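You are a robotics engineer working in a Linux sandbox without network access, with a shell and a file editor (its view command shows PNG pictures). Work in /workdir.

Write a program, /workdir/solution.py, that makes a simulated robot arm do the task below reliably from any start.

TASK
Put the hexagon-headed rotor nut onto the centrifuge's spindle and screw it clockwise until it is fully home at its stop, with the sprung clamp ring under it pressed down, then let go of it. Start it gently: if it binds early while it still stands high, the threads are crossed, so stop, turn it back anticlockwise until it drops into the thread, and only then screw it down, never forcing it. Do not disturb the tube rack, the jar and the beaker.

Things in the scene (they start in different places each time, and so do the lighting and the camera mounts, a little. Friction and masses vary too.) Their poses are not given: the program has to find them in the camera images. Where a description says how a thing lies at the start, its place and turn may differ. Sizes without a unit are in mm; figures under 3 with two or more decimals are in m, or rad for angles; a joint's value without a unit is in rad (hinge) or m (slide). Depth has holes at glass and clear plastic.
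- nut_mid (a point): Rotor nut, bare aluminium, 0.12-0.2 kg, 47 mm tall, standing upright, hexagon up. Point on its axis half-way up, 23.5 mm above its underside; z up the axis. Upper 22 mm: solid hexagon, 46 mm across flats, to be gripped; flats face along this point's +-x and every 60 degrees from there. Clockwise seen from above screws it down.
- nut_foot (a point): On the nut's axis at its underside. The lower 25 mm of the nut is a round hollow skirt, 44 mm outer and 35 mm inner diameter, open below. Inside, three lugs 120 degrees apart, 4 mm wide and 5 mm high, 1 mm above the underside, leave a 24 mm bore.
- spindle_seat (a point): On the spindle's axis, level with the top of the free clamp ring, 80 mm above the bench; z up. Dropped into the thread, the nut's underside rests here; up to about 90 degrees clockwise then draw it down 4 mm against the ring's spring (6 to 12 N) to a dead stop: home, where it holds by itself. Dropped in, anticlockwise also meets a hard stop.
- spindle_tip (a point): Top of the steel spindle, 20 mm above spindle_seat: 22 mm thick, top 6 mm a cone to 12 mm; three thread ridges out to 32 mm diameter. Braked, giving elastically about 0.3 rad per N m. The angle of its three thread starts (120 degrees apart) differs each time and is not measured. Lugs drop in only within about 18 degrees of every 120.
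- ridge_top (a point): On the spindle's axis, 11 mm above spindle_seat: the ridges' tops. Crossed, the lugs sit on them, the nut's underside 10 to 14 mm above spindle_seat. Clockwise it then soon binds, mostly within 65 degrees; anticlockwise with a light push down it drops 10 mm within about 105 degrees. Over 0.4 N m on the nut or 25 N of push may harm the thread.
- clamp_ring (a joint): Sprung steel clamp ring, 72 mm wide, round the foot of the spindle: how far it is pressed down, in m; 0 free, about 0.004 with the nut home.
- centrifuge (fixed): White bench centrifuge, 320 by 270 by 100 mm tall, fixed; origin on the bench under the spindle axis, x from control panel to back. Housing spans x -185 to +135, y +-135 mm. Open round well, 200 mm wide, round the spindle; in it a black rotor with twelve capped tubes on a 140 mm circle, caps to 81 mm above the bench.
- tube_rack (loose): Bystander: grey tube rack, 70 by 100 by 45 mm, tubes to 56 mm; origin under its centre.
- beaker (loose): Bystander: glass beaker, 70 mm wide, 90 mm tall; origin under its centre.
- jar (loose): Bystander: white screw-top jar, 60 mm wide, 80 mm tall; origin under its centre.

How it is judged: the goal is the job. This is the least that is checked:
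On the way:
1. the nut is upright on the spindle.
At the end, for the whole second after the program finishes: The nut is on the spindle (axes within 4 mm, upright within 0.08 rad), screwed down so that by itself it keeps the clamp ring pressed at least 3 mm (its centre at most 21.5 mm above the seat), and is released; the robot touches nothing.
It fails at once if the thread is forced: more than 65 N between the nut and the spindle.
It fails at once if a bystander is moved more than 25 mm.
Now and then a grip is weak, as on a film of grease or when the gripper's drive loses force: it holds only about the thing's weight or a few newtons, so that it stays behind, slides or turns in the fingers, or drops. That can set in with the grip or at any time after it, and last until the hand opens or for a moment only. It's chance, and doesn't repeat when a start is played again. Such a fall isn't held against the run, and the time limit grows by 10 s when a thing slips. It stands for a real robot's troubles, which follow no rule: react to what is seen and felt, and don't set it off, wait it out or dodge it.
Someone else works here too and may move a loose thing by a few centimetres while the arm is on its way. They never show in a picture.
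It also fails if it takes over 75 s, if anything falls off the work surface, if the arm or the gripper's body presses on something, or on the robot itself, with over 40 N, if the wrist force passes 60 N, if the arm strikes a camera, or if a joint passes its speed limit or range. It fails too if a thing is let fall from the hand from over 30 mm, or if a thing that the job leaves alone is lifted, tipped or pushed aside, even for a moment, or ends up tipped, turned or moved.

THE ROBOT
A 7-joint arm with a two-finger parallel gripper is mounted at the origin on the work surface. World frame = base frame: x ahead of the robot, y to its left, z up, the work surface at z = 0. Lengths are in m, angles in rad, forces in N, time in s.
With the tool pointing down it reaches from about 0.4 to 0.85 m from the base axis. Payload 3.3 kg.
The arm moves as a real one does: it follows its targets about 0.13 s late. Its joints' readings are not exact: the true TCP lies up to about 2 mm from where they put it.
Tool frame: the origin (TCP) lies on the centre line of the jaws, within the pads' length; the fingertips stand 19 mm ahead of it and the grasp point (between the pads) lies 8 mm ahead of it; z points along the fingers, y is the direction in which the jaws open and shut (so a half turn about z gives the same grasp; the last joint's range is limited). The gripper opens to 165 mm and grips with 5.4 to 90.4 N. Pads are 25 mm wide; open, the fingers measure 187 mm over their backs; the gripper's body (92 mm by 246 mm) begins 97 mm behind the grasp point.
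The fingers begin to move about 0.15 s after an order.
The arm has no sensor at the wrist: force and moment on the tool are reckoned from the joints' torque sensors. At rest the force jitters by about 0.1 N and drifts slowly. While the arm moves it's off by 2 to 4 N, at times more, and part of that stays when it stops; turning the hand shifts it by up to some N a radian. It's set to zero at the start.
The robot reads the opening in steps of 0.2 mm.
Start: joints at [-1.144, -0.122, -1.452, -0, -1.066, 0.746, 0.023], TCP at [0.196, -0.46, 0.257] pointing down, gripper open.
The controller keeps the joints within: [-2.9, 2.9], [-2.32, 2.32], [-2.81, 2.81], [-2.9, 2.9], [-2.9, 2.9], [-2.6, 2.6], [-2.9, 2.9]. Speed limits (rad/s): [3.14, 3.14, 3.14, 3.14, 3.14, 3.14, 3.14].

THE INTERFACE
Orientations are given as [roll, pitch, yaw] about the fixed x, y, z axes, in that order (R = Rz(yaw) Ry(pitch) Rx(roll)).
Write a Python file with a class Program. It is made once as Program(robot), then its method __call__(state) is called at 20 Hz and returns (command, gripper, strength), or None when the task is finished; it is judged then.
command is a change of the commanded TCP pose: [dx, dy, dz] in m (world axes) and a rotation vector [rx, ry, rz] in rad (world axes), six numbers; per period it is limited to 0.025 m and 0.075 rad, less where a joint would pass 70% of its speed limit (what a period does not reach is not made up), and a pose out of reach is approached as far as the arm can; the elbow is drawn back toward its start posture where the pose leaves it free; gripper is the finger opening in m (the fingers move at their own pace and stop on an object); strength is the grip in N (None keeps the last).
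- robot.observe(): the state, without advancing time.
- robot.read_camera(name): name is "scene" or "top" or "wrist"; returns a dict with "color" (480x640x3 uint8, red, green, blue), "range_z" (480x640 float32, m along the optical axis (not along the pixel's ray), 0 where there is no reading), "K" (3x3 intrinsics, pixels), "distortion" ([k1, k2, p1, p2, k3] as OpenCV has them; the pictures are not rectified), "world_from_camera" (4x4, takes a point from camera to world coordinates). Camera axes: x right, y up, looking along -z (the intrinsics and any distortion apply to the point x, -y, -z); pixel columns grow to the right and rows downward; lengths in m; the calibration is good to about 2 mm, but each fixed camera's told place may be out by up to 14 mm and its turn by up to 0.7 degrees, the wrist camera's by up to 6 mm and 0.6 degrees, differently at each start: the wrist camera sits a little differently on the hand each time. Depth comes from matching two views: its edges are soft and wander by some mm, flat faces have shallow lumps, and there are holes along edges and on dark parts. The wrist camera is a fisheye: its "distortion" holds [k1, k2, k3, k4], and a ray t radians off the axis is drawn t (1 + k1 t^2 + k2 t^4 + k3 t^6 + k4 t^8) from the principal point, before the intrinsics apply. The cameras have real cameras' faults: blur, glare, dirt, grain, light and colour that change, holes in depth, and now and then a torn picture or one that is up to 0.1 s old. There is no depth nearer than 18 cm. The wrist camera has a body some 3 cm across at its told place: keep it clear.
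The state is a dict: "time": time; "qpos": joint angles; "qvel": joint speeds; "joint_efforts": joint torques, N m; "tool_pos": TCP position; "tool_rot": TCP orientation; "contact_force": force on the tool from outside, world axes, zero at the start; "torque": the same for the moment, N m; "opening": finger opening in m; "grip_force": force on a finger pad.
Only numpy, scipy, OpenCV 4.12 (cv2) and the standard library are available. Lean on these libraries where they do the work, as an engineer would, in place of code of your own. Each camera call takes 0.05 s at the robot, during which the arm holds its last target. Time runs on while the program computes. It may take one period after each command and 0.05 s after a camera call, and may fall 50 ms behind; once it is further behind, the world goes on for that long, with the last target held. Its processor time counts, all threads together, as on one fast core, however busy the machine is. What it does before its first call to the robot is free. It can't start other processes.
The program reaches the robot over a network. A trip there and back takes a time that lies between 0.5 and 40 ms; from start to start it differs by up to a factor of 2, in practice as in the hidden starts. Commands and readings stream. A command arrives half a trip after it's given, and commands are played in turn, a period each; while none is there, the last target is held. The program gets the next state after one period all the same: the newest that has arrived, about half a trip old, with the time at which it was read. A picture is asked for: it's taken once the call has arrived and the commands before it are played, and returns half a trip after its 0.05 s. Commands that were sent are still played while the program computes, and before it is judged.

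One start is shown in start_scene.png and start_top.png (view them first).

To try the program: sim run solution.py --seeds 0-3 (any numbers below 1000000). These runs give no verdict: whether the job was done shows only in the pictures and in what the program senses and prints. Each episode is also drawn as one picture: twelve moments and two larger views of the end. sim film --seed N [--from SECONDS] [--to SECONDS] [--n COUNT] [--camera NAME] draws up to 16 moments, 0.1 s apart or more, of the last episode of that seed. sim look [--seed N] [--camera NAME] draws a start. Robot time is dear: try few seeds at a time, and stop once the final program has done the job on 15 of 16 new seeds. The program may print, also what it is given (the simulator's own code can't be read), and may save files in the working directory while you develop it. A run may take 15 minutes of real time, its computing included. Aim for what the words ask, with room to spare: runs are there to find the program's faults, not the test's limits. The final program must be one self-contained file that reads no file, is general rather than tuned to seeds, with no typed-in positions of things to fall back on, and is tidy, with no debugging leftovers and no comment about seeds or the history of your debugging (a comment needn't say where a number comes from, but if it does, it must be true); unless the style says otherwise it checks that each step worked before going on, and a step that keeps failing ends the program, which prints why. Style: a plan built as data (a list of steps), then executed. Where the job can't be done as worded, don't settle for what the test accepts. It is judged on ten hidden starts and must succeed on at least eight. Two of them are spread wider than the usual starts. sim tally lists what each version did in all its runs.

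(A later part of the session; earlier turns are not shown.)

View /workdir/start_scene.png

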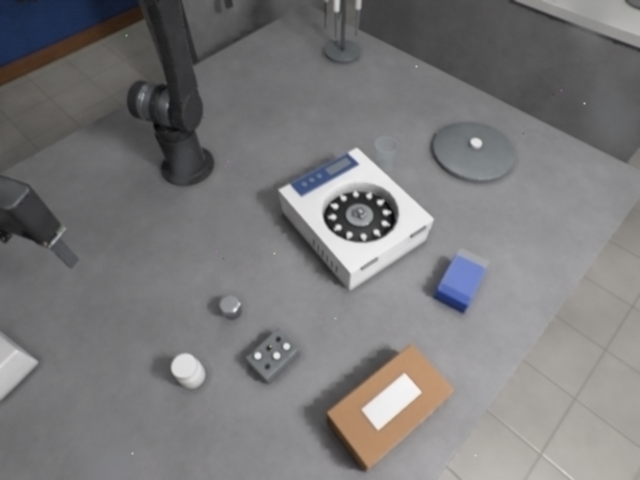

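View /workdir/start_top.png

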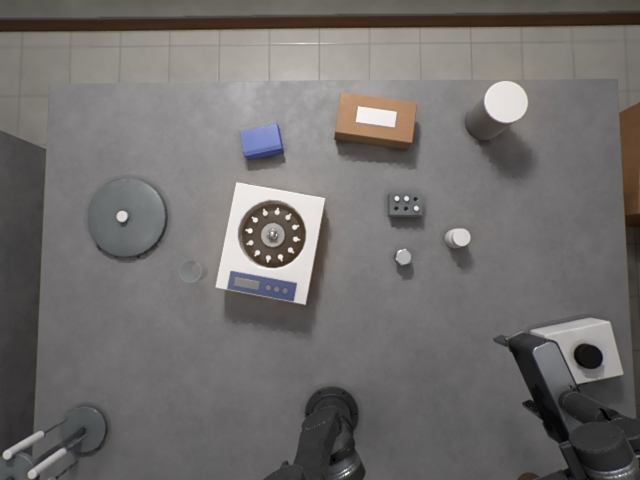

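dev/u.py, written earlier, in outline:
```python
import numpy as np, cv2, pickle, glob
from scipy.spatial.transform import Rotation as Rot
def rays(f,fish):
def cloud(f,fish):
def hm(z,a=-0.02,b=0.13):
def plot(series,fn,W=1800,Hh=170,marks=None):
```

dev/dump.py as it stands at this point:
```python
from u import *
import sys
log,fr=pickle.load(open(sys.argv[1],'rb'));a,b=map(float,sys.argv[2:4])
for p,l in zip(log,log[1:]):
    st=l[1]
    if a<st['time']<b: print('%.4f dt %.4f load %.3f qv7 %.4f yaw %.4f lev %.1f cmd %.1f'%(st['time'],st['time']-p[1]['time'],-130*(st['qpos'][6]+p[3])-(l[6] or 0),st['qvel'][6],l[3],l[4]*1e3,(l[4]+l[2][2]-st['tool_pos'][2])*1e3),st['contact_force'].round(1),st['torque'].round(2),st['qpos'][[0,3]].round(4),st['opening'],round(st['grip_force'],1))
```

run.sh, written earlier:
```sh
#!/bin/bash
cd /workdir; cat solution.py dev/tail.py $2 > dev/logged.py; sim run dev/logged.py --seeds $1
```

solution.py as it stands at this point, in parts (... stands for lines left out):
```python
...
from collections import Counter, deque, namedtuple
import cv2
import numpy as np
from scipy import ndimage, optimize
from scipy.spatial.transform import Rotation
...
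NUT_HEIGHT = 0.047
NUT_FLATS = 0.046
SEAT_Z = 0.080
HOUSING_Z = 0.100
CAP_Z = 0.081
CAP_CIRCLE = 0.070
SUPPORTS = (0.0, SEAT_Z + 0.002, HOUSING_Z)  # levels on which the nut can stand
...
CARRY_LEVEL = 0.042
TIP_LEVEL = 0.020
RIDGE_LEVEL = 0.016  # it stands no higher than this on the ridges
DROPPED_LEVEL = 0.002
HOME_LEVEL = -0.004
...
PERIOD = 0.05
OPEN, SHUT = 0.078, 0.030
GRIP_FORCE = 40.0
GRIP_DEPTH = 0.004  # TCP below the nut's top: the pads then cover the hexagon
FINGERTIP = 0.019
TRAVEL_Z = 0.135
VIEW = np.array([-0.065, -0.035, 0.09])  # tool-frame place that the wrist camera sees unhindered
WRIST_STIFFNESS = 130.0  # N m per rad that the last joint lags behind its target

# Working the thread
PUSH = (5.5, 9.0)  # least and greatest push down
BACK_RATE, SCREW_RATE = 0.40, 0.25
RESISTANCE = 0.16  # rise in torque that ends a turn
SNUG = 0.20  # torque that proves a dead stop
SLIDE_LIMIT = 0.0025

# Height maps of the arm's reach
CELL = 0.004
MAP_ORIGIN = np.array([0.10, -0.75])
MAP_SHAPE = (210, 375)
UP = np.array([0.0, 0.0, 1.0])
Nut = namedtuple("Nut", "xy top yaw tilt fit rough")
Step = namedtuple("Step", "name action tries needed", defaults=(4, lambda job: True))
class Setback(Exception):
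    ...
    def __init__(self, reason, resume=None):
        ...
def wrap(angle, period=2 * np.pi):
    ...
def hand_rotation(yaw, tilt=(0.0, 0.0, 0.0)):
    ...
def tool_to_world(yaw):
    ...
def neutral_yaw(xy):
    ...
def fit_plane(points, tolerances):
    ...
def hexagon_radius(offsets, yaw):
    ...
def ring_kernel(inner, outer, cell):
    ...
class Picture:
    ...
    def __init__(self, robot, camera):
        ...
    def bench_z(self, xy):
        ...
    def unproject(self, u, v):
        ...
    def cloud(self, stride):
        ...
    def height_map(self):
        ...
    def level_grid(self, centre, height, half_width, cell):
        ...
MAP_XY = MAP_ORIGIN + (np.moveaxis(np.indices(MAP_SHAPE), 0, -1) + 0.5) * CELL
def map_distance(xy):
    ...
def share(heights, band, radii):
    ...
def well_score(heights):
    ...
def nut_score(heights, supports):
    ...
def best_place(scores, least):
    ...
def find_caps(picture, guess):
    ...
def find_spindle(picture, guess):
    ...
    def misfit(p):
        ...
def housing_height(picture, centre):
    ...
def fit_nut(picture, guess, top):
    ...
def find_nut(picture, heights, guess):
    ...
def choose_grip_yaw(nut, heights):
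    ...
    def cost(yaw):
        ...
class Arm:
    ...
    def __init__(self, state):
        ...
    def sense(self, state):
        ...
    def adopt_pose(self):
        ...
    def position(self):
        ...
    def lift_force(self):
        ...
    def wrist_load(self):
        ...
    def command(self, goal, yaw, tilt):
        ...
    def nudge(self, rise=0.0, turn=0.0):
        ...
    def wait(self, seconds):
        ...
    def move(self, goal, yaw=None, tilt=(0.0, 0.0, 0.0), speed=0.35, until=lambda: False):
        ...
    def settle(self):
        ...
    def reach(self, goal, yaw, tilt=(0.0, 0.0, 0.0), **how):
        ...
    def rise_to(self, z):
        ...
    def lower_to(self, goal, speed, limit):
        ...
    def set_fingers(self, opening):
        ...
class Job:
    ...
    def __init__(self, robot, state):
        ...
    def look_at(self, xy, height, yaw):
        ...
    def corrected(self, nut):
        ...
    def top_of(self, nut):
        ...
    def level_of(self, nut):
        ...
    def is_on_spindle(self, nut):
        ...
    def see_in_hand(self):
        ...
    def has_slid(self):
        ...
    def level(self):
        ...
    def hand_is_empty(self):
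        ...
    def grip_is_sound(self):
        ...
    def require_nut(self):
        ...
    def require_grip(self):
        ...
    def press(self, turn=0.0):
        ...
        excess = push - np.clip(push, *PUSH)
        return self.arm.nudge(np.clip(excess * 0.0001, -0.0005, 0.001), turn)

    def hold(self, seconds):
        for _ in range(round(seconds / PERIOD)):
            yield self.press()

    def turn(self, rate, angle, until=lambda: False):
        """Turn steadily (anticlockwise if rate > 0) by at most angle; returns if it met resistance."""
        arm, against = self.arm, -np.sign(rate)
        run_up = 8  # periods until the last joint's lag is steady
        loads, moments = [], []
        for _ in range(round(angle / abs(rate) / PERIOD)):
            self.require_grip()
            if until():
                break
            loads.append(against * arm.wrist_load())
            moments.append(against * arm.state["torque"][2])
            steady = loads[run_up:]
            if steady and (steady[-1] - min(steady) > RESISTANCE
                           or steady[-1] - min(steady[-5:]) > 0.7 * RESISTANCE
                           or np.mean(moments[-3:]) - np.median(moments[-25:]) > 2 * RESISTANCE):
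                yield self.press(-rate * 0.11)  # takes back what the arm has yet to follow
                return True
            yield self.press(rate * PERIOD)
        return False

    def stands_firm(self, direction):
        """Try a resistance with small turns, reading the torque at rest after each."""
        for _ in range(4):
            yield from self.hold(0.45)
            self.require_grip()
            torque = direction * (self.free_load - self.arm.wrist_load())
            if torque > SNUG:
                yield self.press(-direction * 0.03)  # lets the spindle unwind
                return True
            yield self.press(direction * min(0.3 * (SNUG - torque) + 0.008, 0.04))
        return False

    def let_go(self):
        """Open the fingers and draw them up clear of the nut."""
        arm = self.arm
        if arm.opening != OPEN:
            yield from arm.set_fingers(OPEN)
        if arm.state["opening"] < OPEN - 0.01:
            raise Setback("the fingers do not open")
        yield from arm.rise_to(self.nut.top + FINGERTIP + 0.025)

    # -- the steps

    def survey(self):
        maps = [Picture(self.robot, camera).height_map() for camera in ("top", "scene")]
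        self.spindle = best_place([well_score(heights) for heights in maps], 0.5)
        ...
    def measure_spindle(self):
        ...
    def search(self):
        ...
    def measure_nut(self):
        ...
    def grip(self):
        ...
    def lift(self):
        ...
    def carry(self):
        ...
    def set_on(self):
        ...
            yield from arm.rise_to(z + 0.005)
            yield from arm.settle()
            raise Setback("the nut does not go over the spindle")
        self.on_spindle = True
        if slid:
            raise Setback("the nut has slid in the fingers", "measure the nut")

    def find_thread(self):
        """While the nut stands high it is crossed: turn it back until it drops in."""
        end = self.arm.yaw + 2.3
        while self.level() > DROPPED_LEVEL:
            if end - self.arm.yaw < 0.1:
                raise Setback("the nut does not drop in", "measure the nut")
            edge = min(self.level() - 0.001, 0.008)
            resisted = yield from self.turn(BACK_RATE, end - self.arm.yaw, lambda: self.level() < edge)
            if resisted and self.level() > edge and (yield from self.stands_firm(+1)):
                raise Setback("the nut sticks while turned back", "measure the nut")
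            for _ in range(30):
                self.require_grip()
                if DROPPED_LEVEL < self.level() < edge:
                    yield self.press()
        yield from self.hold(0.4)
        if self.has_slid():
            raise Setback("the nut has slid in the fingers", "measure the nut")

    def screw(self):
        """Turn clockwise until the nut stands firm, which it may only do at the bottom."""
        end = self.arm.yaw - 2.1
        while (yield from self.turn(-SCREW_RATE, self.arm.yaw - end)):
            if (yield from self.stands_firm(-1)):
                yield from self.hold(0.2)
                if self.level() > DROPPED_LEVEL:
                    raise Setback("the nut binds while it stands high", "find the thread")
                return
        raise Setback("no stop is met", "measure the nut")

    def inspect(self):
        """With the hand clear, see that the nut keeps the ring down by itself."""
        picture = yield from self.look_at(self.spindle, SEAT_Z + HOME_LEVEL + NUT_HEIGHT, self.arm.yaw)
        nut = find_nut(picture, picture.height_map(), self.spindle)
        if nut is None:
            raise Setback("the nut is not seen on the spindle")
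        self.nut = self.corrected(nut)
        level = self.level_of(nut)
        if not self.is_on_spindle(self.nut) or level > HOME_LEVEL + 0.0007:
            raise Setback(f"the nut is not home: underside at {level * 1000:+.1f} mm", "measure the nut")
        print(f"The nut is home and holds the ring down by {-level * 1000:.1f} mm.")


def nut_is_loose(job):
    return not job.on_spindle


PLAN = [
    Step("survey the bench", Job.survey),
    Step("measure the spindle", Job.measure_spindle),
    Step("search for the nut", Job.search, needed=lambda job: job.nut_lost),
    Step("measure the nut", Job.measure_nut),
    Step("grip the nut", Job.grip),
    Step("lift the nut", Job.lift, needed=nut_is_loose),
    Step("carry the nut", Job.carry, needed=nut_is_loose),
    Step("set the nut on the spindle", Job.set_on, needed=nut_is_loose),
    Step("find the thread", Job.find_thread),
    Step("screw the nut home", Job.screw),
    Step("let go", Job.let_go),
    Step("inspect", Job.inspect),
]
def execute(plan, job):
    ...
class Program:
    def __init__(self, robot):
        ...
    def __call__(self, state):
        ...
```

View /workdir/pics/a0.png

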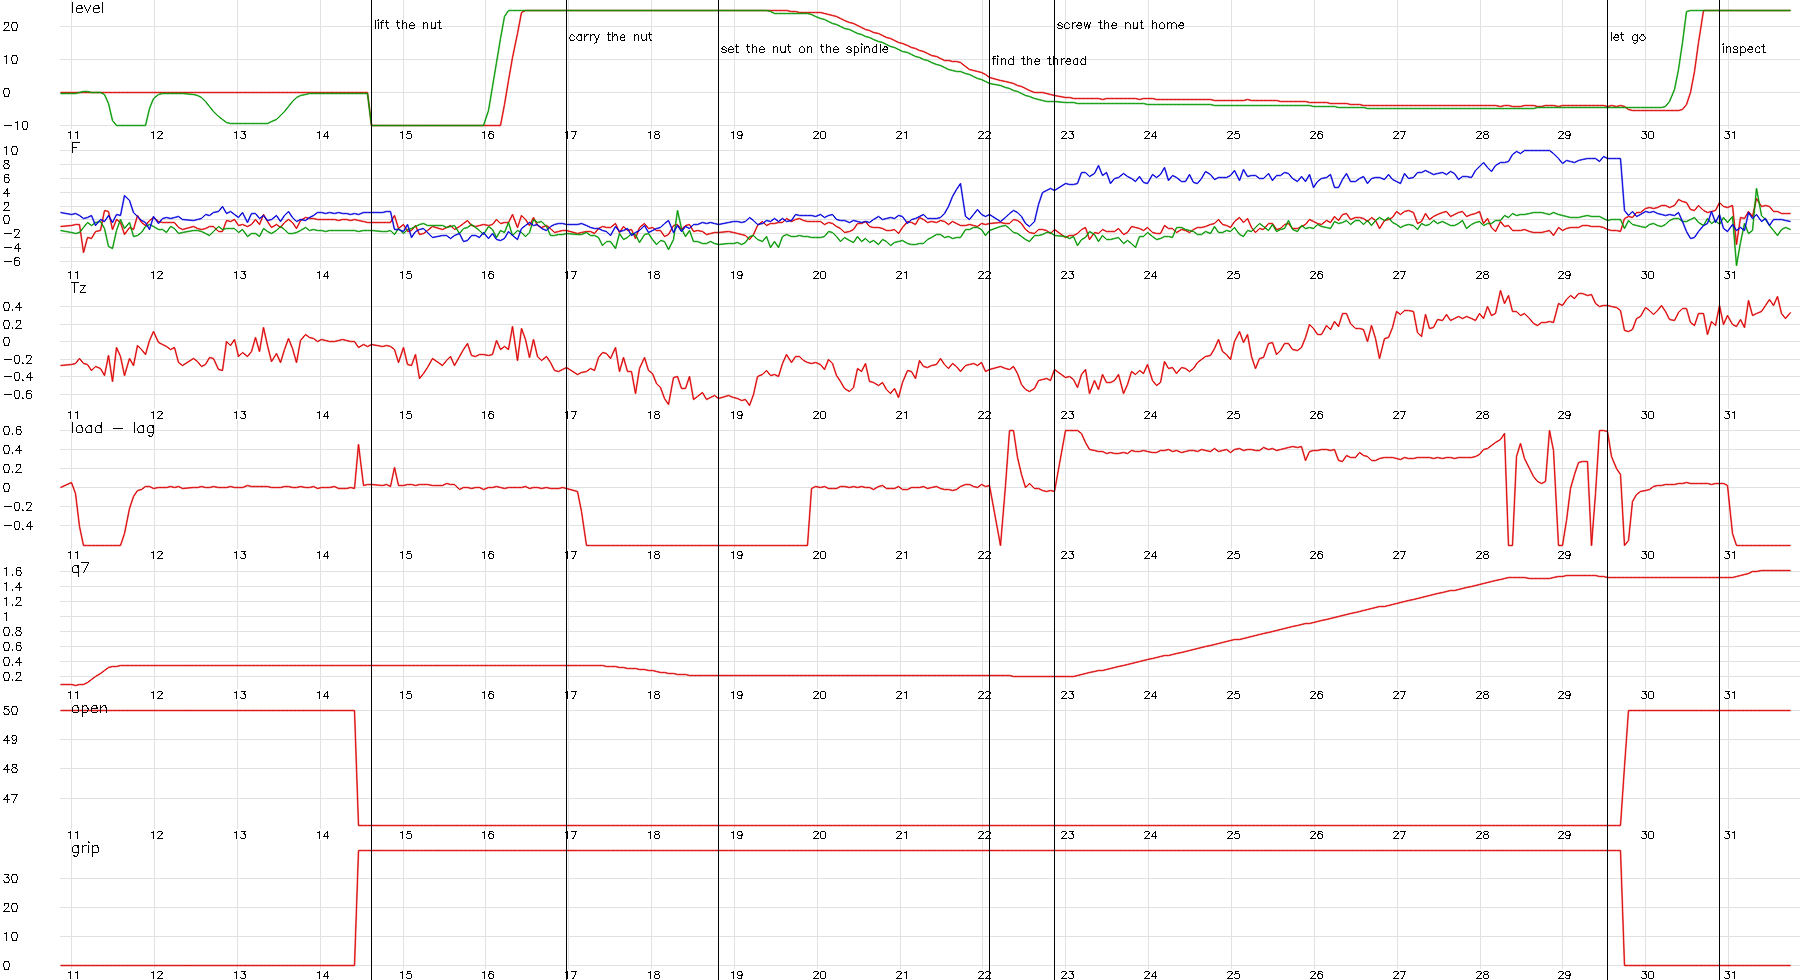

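```bash
cd /workdir; python3 - <<'E'
s=open('solution.py').read()
def rep(a,b,n=1):
    global s
    assert s.count(a)==n,(a,s.count(a)); s=s.replace(a,b)
a=s.index('    def turn(');b=s.index('    def let_go')
s=s[:a]+'''    def turn(self, rate, angle, until=lambda: False):
        """Turn steadily (anticlockwise if rate > 0) by at most angle; returns if it met resistance.

        The reckoned moment wanders by more than the thread may bear, so it is only a backstop,
        and the torque is read from the last joint's lag. That lag also jumps when contact is
        lost and made again, so a quick rise counts only under an unbroken push.
        """
        arm, against = self.arm, -np.sign(rate)
        run_up = 8  # periods until the lag is steady
        loads, moments = [], []
        for _ in range(round(angle / abs(rate) / PERIOD)):
            self.require_grip()
            if until():
                break
            loads.append(against * arm.wrist_load())
            moments.append(against * arm.state["torque"][2])
            steady = loads[run_up:]
            pressing = min(list(arm.lift_forces)[-8:]) - self.free_force > PUSH[0] / 2
            if steady and (steady[-1] - steady[0] > RESISTANCE
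                           or pressing and steady[-1] - min(steady[-5:]) > 0.7 * RESISTANCE
                           or np.mean(moments[-4:]) - np.median(moments[-25:]) > 0.45):
                yield self.press(-rate * 0.10)  # takes back what the arm has yet to follow
                return True
            yield self.press(rate * PERIOD)
        return False

    def stands_firm(self):
        """Try a resistance with small clockwise turns, reading the torque at rest; then unwind."""
        start = self.arm.yaw
        for step in (0.0, 0.02, 0.015, 0.015):
            yield self.press(-step)
            yield from self.hold(0.45)
            self.require_grip()
            firm = self.arm.wrist_load() - self.free_load > SNUG
            if firm:
                break
        yield self.press(start + 0.01 - self.arm.yaw)
        yield from self.hold(0.2)
        return firm

'''+s[b:]
a=s.index('    def find_thread');b=s.index('    def inspect')
s=s[:a]+'''    def find_thread(self):
        """While the nut stands high it is crossed: turn it back until it drops in."""
        yield from self.sink(0.4)
        end = self.arm.yaw + 2.3
        while self.level() > DROPPED_LEVEL:
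            if end - self.arm.yaw < 0.1:
                raise Setback("the nut does not drop in", "measure the nut")
            edge = min(self.level() - 0.001, 0.008)
            resisted = yield from self.turn(BACK_RATE, end - self.arm.yaw, lambda: self.level() < edge)
            yield from self.sink(1.5)
            if resisted and self.level() > DROPPED_LEVEL:
                raise Setback("the nut sticks while turned back", "measure the nut")
        yield from self.hold(0.3)
        if self.has_slid():
            raise Setback("the nut has slid in the fingers", "measure the nut")

    def screw(self):
        """Turn clockwise until the nut stands firm, which it may only do at the bottom."""
        end, last_met = self.arm.yaw - 2.1, np.inf
        while (yield from self.turn(-SCREW_RATE, self.arm.yaw - end)):
            if self.level() > DROPPED_LEVEL:
                yield self.press(0.05)
                raise Setback("the nut binds while it stands high", "find the thread")
            if last_met - self.arm.yaw < 0.05 or (yield from self.stands_firm()):
                return
            last_met = self.arm.yaw
            yield from self.turn(SCREW_RATE, 0.1)  # room for the next turn's run-up
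        raise Setback("no stop is met", "measure the nut")

'''+s[b:]
rep('''    def turn(''','''    def sink(self, seconds):
        """Follow the nut down until it bears the push, for at most this long."""
        for _ in range(round(seconds / PERIOD)):
            self.require_grip()
            if self.arm.lift_force - self.free_force > 0.8 * PUSH[0] or self.level() < 0.0:
                break
            yield self.press()

    def turn(''')
rep("BACK_RATE, SCREW_RATE = 0.40, 0.25","BACK_RATE, SCREW_RATE = 0.38, 0.25")
open('solution.py','w').write(s)
E
cat > dev/f_drop.py <<'E'

_F={}
def fault(s,st,c):
    j=s.job
    if _TAG[0]=='carry the nut' and 'done' not in _F:
        k=int(j.spindle[0]*1e5)%4
        d=np.linalg.norm(st['tool_pos'][:2]-j.spindle)
        if 't' not in _F and d<(0.30,0.19,0.14,0.075)[k]:
            _F['t']=st['time'];print('   FAULT drop at distance %.3f'%d)
        if 't' in _F:
            if st['time']<_F['t']+0.15: return c[0],0.052,c[2]
            _F['done']=1
    return c
E
rm data/r_*; dev/run.sh 11-14 dev/f_drop.py | grep -v held
```

```text
seed 11: ran (44.82 s, 0.21 s of it while the program computed)
  peaks (forces smoothed over 0.04 s; joint_speed as a share of its limit): {'wrist_N': 17.95, 'joint_speed': 0.44}
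  printed:
      [0.0] survey the bench
      [0.7] measure the spindle
          [0.5429 0.0518] [ 0.0057 -0.0027]
      [8.0] measure the nut
          [ 0.5244 -0.2021] top 0.0476 yaw -0.05 fit 0.93 rough 0.0010 [0. 0. 0.] off spindle [ -18.6 -253.9]
      [10.6] grip the nut
      [14.3] lift the nut
    15.3 s, lift the nut: the nut slips in the fingers
      [15.3] measure the nut
          [ 0.5242 -0.202 ] top 0.0478 yaw -0.06 fit 0.90 rough 0.0010 [0. 0. 0.] off spindle [ -18.8 -253.8]
      [17.8] grip the nut
      [21.5] lift the nut
      [23.8] carry the nut
       FAULT drop at distance 0.130
    25.2 s, carry the nut: the nut has fallen from the fingers
      [25.3] search for the nut
      [26.7] measure the nut
          [ 0.5324 -0.0309] top 0.1280 yaw 0.26 fit 0.86 rough 0.0011 [ 0.196 -0.029  0.   ] off spindle [-10.5 -82.7]
      [27.6] grip the nut
    30.5 s, grip the nut: the fingers have met something
      [30.6] measure the nut
          [ 0.5331 -0.0311] top 0.1279 yaw 0.20 fit 0.90 rough 0.0010 [ 0.203 -0.016  0.   ] off spindle [ -9.8 -82.9]
      [32.1] grip the nut
    34.9 s, grip the nut: the fingers have met something
      [34.9] measure the nut
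          [ 0.533  -0.0308] top 0.1279 yaw 0.23 fit 0.90 rough 0.0011 [ 0.201 -0.019  0.   ] off spindle [-10.  -82.6]
      [36.5] grip the nut
    39.2 s, grip the nut: the fingers have met something
      [39.3] measure the nut
          [ 0.5326 -0.0308] top 0.1279 yaw 0.22 fit 0.89 rough 0.0010 [ 0.208 -0.009  0.   ] off spindle [-10.3 -82.6]
      [40.8] grip the nut
    43.5 s, grip the nut: the fingers have met something
    Giving up: 'grip the nut' has failed 4 times.
    /workdir/data/r_20288.pkl
seed 12: ran (27.75 s, 0.29 s of it while the program computed)
  peaks (forces smoothed over 0.04 s; joint_speed as a share of its limit): {'wrist_N': 4.39, 'joint_speed': 0.44}
  printed:
      [0.0] survey the bench
      [0.7] measure the spindle
          [0.6265 0.0736] [-0.0007  0.0014]
      [8.4] measure the nut
          [ 0.4038 -0.25  ] top 0.0476 yaw 0.74 fit 0.91 rough 0.0011 [0. 0. 0.] off spindle [-222.7 -323.6]
      [11.0] grip the nut
      [14.8] lift the nut
      [17.1] carry the nut
       FAULT drop at distance 0.069
    19.8 s, carry the nut: the nut has fallen from the fingers
      [19.8] search for the nut
      [21.2] measure the nut
    24.1 s, measure the nut: the nut does not stand with its hexagon up
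      [24.2] measure the nut
    25.0 s, measure the nut: the nut does not stand with its hexagon up
      [25.1] measure the nut
    25.7 s, measure the nut: the nut does not stand with its hexagon up
      [25.8] measure the nut
    26.3 s, measure the nut: the nut does not stand with its hexagon up
    Giving up: 'measure the nut' has failed 4 times.
    /workdir/data/r_20287.pkl
seed 13: ran (30.56 s, 0.28 s of it while the program computed)
  peaks (forces smoothed over 0.04 s; joint_speed as a share of its limit): {'wrist_N': 3.95, 'joint_speed': 0.44}; upsets: ['nut was moved 32 mm at 10.4 s']
  printed:
      [0.0] survey the bench
      [0.7] measure the spindle
          [0.6145 0.1911] [ 0.0002 -0.0033]
      [8.8] measure the nut
          [ 0.5757 -0.4172] top 0.0473 yaw 0.87 fit 0.91 rough 0.0011 [0. 0. 0.] off spindle [ -38.9 -608.4]
      [13.8] grip the nut
      [17.5] lift the nut
      [19.8] carry the nut
       FAULT drop at distance 0.068
    23.5 s, carry the nut: the nut has fallen from the fingers
      [23.6] search for the nut
      [25.0] measure the nut
    26.9 s, measure the nut: the nut does not stand with its hexagon up
      [27.1] measure the nut
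    27.8 s, measure the nut: the nut does not stand with its hexagon up
      [27.9] measure the nut
    28.4 s, measure the nut: the nut does not stand with its hexagon up
      [28.6] measure the nut
    29.1 s, measure the nut: the nut does not stand with its hexagon up
    Giving up: 'measure the nut' has failed 4 times.
    /workdir/data/r_20286.pkl
seed 14: ran (26.9 s, 0.33 s of it while the program computed)
  peaks (forces smoothed over 0.04 s; joint_speed as a share of its limit): {'wrist_N': 3.81, 'joint_speed': 0.44}
  printed:
      [0.0] survey the bench
      [0.7] measure the spindle
          [0.5629 0.1542] [ 0.0031 -0.0004]
      [8.4] measure the nut
          [ 0.5628 -0.1981] top 0.0475 yaw 0.63 fit 0.89 rough 0.0010 [0. 0. 0.] off spindle [-1.000e-01 -3.523e+02]
      [11.0] grip the nut
      [15.2] lift the nut
      [17.6] carry the nut
       FAULT drop at distance 0.067
    20.1 s, carry the nut: the nut has fallen from the fingers
      [20.1] search for the nut
      [21.5] measure the nut
    23.4 s, measure the nut: the nut does not stand with its hexagon up
      [23.5] measure the nut
    24.1 s, measure the nut: the nut does not stand with its hexagon up
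      [24.2] measure the nut
    24.8 s, measure the nut: the nut does not stand with its hexagon up
      [24.9] measure the nut
    25.4 s, measure the nut: the nut does not stand with its hexagon up
    Giving up: 'measure the nut' has failed 4 times.
    /workdir/data/r_20290.pkl
seed 11 drawn, picture: /workdir/pics/film_20_11.png
seed 12 drawn, picture: /workdir/pics/film_20_12.png
seed 13 drawn, picture: /workdir/pics/film_20_13.png
seed 14 drawn, picture: /workdir/pics/film_20_14.png
4 run
```

```bash
cd /workdir; cat > dev/v10.py <<'E'
from u import *
import sys
rows=[]
for fn in sys.argv[1:]:
    log,fr=pickle.load(open(fn,'rb'))
    w=[f for t,n,s,f in fr if n=='wrist' and t=='measure the nut'][-1];sc=[f for t,n,s,f in fr if n=='scene'][-1]
    crop=lambda im:cv2.resize(im[110:290,220:420],None,fx=2.5,fy=2.5,interpolation=cv2.INTER_CUBIC)
    rows.append(np.hstack([crop(w['color'][...,::-1]),crop(hm(cloud(w,True)[...,2],-0.0,0.15)),cv2.resize(sc['color'][100:400,150:520,::-1],(555,450))]))
cv2.imwrite('pics/a.png',np.vstack(rows))
E
python3 dev/v10.py data/r_20288.pkl data/r_20287.pkl data/r_20286.pkl data/r_20290.pkl;  python3 dev/dump.py data/r_20288.pkl 14.0 15.4 | cut -c1-170;python3 dev/dump.py data/r_20288.pkl 29.6 30.8 | cut -c1-170
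```

View /workdir/pics/a.png

```text
14.0333 dt 0.0500 load 0.007 qv7 0.0013 yaw 2.5726 lev nan cmd nan [ 0.9 -0.2  0.7] [0.03 0.07 0.  ] [-0.348  -0.0001] 0.075057 0.0
14.0833 dt 0.0500 load 0.003 qv7 0.0006 yaw 2.5726 lev nan cmd nan [ 1.  -0.3  0.8] [0.02 0.07 0.01] [-0.3481 -0.0001] 0.065404 0.0
14.1333 dt 0.0500 load 0.014 qv7 0.0019 yaw 2.5726 lev nan cmd nan [ 1.  -0.3  0.8] [ 0.02  0.08 -0.  ] [-0.3481 -0.0001] 0.053584 0.0
14.1833 dt 0.0500 load 0.083 qv7 -0.0196 yaw 2.5726 lev nan cmd nan [1.2 0.2 1.7] [ 0.11  0.06 -0.03] [-0.3481 -0.0002] 0.045901 39.8
14.2333 dt 0.0500 load 0.098 qv7 -0.0003 yaw 2.5726 lev nan cmd nan [1.1 0.3 1.8] [ 0.05  0.09 -0.02] [-0.3481 -0.0002] 0.045901 39.8
14.2833 dt 0.0500 load 0.092 qv7 0.0006 yaw 2.5726 lev nan cmd nan [1.1 0.3 2. ] [ 0.05  0.1  -0.03] [-0.3481 -0.0002] 0.045901 39.8
14.3333 dt 0.0500 load 0.095 qv7 -0.0003 yaw 2.5726 lev -80.0 cmd -79.6 [1.  0.2 2. ] [ 0.04  0.08 -0.02] [-0.348  -0.0002] 0.045901 39.8
14.4583 dt 0.1250 load 0.124 qv7 0.0014 yaw 2.5726 lev -80.0 cmd -79.6 [ 1.  -0.1  2.4] [ 0.07  0.08 -0.01] [-0.3481 -0.0002] 0.045901 10.7
14.5083 dt 0.0500 load 0.132 qv7 0.0018 yaw 2.5726 lev -80.0 cmd -79.6 [ 0.9 -0.1  2.4] [ 0.08  0.07 -0.  ] [-0.3481 -0.0002] 0.045901 10.5
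14.5583 dt 0.0500 load 0.132 qv7 -0.0019 yaw 2.5726 lev -80.0 cmd -79.6 [ 1.  -0.2  2.4] [0.08 0.07 0.  ] [-0.3481 -0.0001] 0.045901 10.4
14.6083 dt 0.0500 load 0.133 qv7 -0.0010 yaw 2.5726 lev -80.0 cmd -79.6 [ 0.9 -0.   2.4] [ 0.08  0.07 -0.01] [-0.348  -0.0002] 0.045901 10.4
14.6583 dt 0.0500 load 0.131 qv7 0.0010 yaw 2.5726 lev -80.0 cmd -79.6 [ 1.  -0.2  2.5] [ 0.07  0.07 -0.01] [-0.3481 -0.0002] 0.045901 10.4
14.7083 dt 0.0500 load 0.133 qv7 0.0012 yaw 2.5726 lev -80.0 cmd -79.6 [ 1.  -0.2  2.6] [ 0.07  0.09 -0.01] [-0.3481 -0.0002] 0.045901 10.4
14.7583 dt 0.0500 load 0.135 qv7 -0.0008 yaw 2.5726 lev -80.0 cmd -79.6 [ 1.  -0.1  2.7] [ 0.08  0.09 -0.01] [-0.348  -0.0001] 0.045901 10.4
14.8083 dt 0.0500 load 0.126 qv7 -0.0004 yaw 2.5726 lev -79.9 cmd -79.6 [ 1.  -0.1  2.7] [ 0.08  0.09 -0.01] [-0.3481 -0.0002] 0.045901 10.4
14.9250 dt 0.1167 load 0.106 qv7 0.0057 yaw 2.5726 lev -79.9 cmd -79.6 [ 1.3 -0.1  2.7] [ 0.05  0.03 -0.01] [-0.3481 -0.0002] 0.045901 10.4
14.9750 dt 0.0500 load -0.029 qv7 0.0353 yaw 2.5726 lev -80.0 cmd -79.6 [ 1.6 -0.4  2.5] [ 0.06  0.03 -0.  ] [-0.3481 -0.0002] 0.045901 10.4
15.0250 dt 0.0500 load -0.273 qv7 -0.0038 yaw 2.5726 lev -80.0 cmd -79.6 [ 1.1 -0.1  2.1] [ 0.06 -0.01 -0.02] [-0.3481 -0.0001] 0.045901 10.4
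15.0750 dt 0.0500 load -0.278 qv7 0.0002 yaw 2.5726 lev -80.0 cmd -79.7 [ 1.4 -0.3  2.3] [ 0.04 -0.04 -0.01] [-0.3481 -0.0002] 0.045901 10.4
15.1250 dt 0.0500 load -0.282 qv7 0.0006 yaw 2.5726 lev -80.0 cmd -80.0 [ 1.6 -0.5  2.2] [ 0.05 -0.03 -0.01] [-0.348  -0.0002] 0.045901 10.4
15.1750 dt 0.0500 load -0.280 qv7 0.0002 yaw 2.5726 lev -80.0 cmd -80.3 [ 1.5 -0.   2.3] [ 0.05 -0.   -0.03] [-0.348  -0.0002] 0.045901 10.4
15.2250 dt 0.0500 load -0.280 qv7 0.0008 yaw 2.5726 lev -80.0 cmd -80.5 [ 1.5 -0.   2.3] [ 0.04  0.   -0.02] [-0.3481 -0.0002] 0.045901 10.4
15.2750 dt 0.0500 load -0.280 qv7 0.0002 yaw 2.5726 lev -80.0 cmd -80.5 [ 1.6 -0.   2.4] [ 0.04 -0.02 -0.03] [-0.3481 -0.0002] 0.045901 10.4
15.3250 dt 0.0500 load -0.275 qv7 -0.0043 yaw 2.5726 lev -80.0 cmd -80.5 [ 1.5 -0.1  2.3] [ 0.05 -0.01 -0.02] [-0.348  -0.0001] 0.045901 10.4
15.3750 dt 0.0500 load -0.224 qv7 -0.0066 yaw 2.5726 lev -79.9 cmd -80.5 [1.6 0.  2.3] [ 0.05 -0.01 -0.03] [-0.3481 -0.0002] 0.045901 10.4
29.6333 dt 0.0500 load -17.291 qv7 0.0005 yaw 2.8789 lev 41.7 cmd 34.7 [ 1.2 -1.9  1.7] [-0.27  0.15  0.12] [-0.2254  0.1976] 0.078012 0.0
29.6833 dt 0.0500 load -17.295 qv7 0.0003 yaw 2.8789 lev 40.4 cmd 32.3 [ 0.6 -1.9  1.5] [-0.28  0.13  0.1 ] [-0.225   0.1976] 0.078012 0.0
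29.7333 dt 0.0500 load -17.293 qv7 -0.0002 yaw 2.8789 lev 38.7 cmd 29.9 [ 2.4 -0.3  1.5] [-0.3   0.17  0.04] [-0.2244  0.1975] 0.078012 0.0
29.7833 dt 0.0500 load -17.290 qv7 0.0000 yaw 2.8789 lev 36.6 cmd 27.5 [ 1.9 -0.4  0.8] [-0.29  0.12  0.03] [-0.2237  0.1975] 0.078012 0.0
29.8333 dt 0.0500 load -17.292 qv7 0.0004 yaw 2.8789 lev 34.3 cmd 25.1 [ 1.5 -0.9  1.2] [-0.3   0.14  0.06] [-0.2229  0.1975] 0.078012 0.0
29.8833 dt 0.0500 load -17.290 qv7 0.0004 yaw 2.8789 lev 31.9 cmd 22.7 [ 1.6 -1.   1.6] [-0.29  0.17  0.07] [-0.2219  0.1974] 0.078012 0.0
29.9333 dt 0.0500 load -17.289 qv7 0.0003 yaw 2.8789 lev 29.5 cmd 20.3 [ 1.  -1.8  1.3] [-0.29  0.15  0.1 ] [-0.2209  0.1974] 0.078012 0.0
29.9833 dt 0.0500 load -17.297 qv7 0.0001 yaw 2.8789 lev 27.1 cmd 18.0 [ 1.2 -1.   2. ] [-0.29  0.19  0.06] [-0.2199  0.1974] 0.078012 0.0
30.0333 dt 0.0500 load -17.299 qv7 0.0003 yaw 2.8789 lev 24.7 cmd 15.6 [ 0.6 -0.6  0.7] [-0.3   0.09  0.04] [-0.2189  0.1974] 0.078012 0.0
30.0833 dt 0.0500 load -17.295 qv7 -0.0008 yaw 2.8789 lev 22.2 cmd 13.2 [ 0.8 -1.2  1. ] [-0.29  0.12  0.06] [-0.2179  0.1974] 0.078012 0.0
30.1333 dt 0.0500 load -17.288 qv7 0.0005 yaw 2.8789 lev 19.9 cmd 10.8 [ 0.7 -1.4  1. ] [-0.27  0.1   0.08] [-0.217   0.1973] 0.078012 0.0
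30.1833 dt 0.0500 load -17.288 qv7 0.0001 yaw 2.8789 lev 17.5 cmd 8.4 [ 1.  -1.   0.7] [-0.28  0.1   0.06] [-0.216   0.1973] 0.078012 0.0
30.2333 dt 0.0500 load -17.291 qv7 0.0002 yaw 2.8789 lev 15.1 cmd 6.2 [ 1.3 -1.   1.1] [-0.28  0.14  0.06] [-0.215   0.1974] 0.078012 0.0
30.2833 dt 0.0500 load -17.293 qv7 0.0001 yaw 2.8789 lev 12.7 cmd 4.2 [ 1.6 -1.6  1.4] [-0.27  0.15  0.1 ] [-0.214   0.1974] 0.078012 0.0
30.3333 dt 0.0500 load -17.297 qv7 0.0019 yaw 2.8789 lev 10.4 cmd 2.6 [ 1.5 -1.1  1.8] [-0.28  0.17  0.08] [-0.2131  0.1973] 0.078012 0.0
30.3833 dt 0.0500 load -17.303 qv7 0.0008 yaw 2.8789 lev 8.1 cmd 1.4 [ 1.6 -0.3  1.1] [-0.3   0.15  0.03] [-0.2122  0.1974] 0.078012 0.0
30.4333 dt 0.0500 load -17.312 qv7 0.0006 yaw 2.8789 lev 6.0 cmd 0.6 [ 2.5 -0.8  2.1] [-0.29  0.23  0.06] [-0.2114  0.1974] 0.078012 0.0
30.4833 dt 0.0500 load -17.332 qv7 -0.0054 yaw 2.8789 lev 5.2 cmd 5.2 [ 1.9 -1.4 10.9] [-0.28  0.22  0.04] [-0.211   0.1972] 0.078012 3.4
30.5333 dt 0.0500 load -17.391 qv7 0.0005 yaw 2.8789 lev 5.1 cmd 5.2 [-0.2 -1.8 16.1] [-0.59  0.62  0.07] [-0.2107  0.1969] 0.078012 6.9
30.5833 dt 0.0500 load -17.449 qv7 0.0114 yaw 2.8789 lev 5.0 cmd 6.4 [ 0.  -1.8 17.4] [-0.66  0.7   0.05] [-0.2105  0.1967] 0.078012 7.6
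30.6333 dt 0.0500 load -17.517 qv7 0.0047 yaw 2.8789 lev 5.1 cmd 10.7 [ 0.7 -2.1 15. ] [-0.66  0.65  0.05] [-0.2103  0.1966] 0.078012 6.6
30.6833 dt 0.0500 load -17.539 qv7 0.0027 yaw 2.8789 lev 5.1 cmd 18.2 [ 1.2 -1.9 10.9] [-0.66  0.39  0.03] [-0.2103  0.1965] 0.078012 4.8
30.7333 dt 0.0500 load -17.589 qv7 0.0164 yaw 2.8789 lev 5.3 cmd 26.9 [ 1.5 -1.3  2.5] [-0.55  0.23  0.02] [-0.2103  0.1965] 0.078012 1.0
30.7833 dt 0.0500 load -17.749 qv7 0.0335 yaw 2.8789 lev 6.6 cmd 35.6 [ 2.3 -0.5 -2.4] [-0.35 -0.02  0.01] [-0.2101  0.1966] 0.078012 0.0
```

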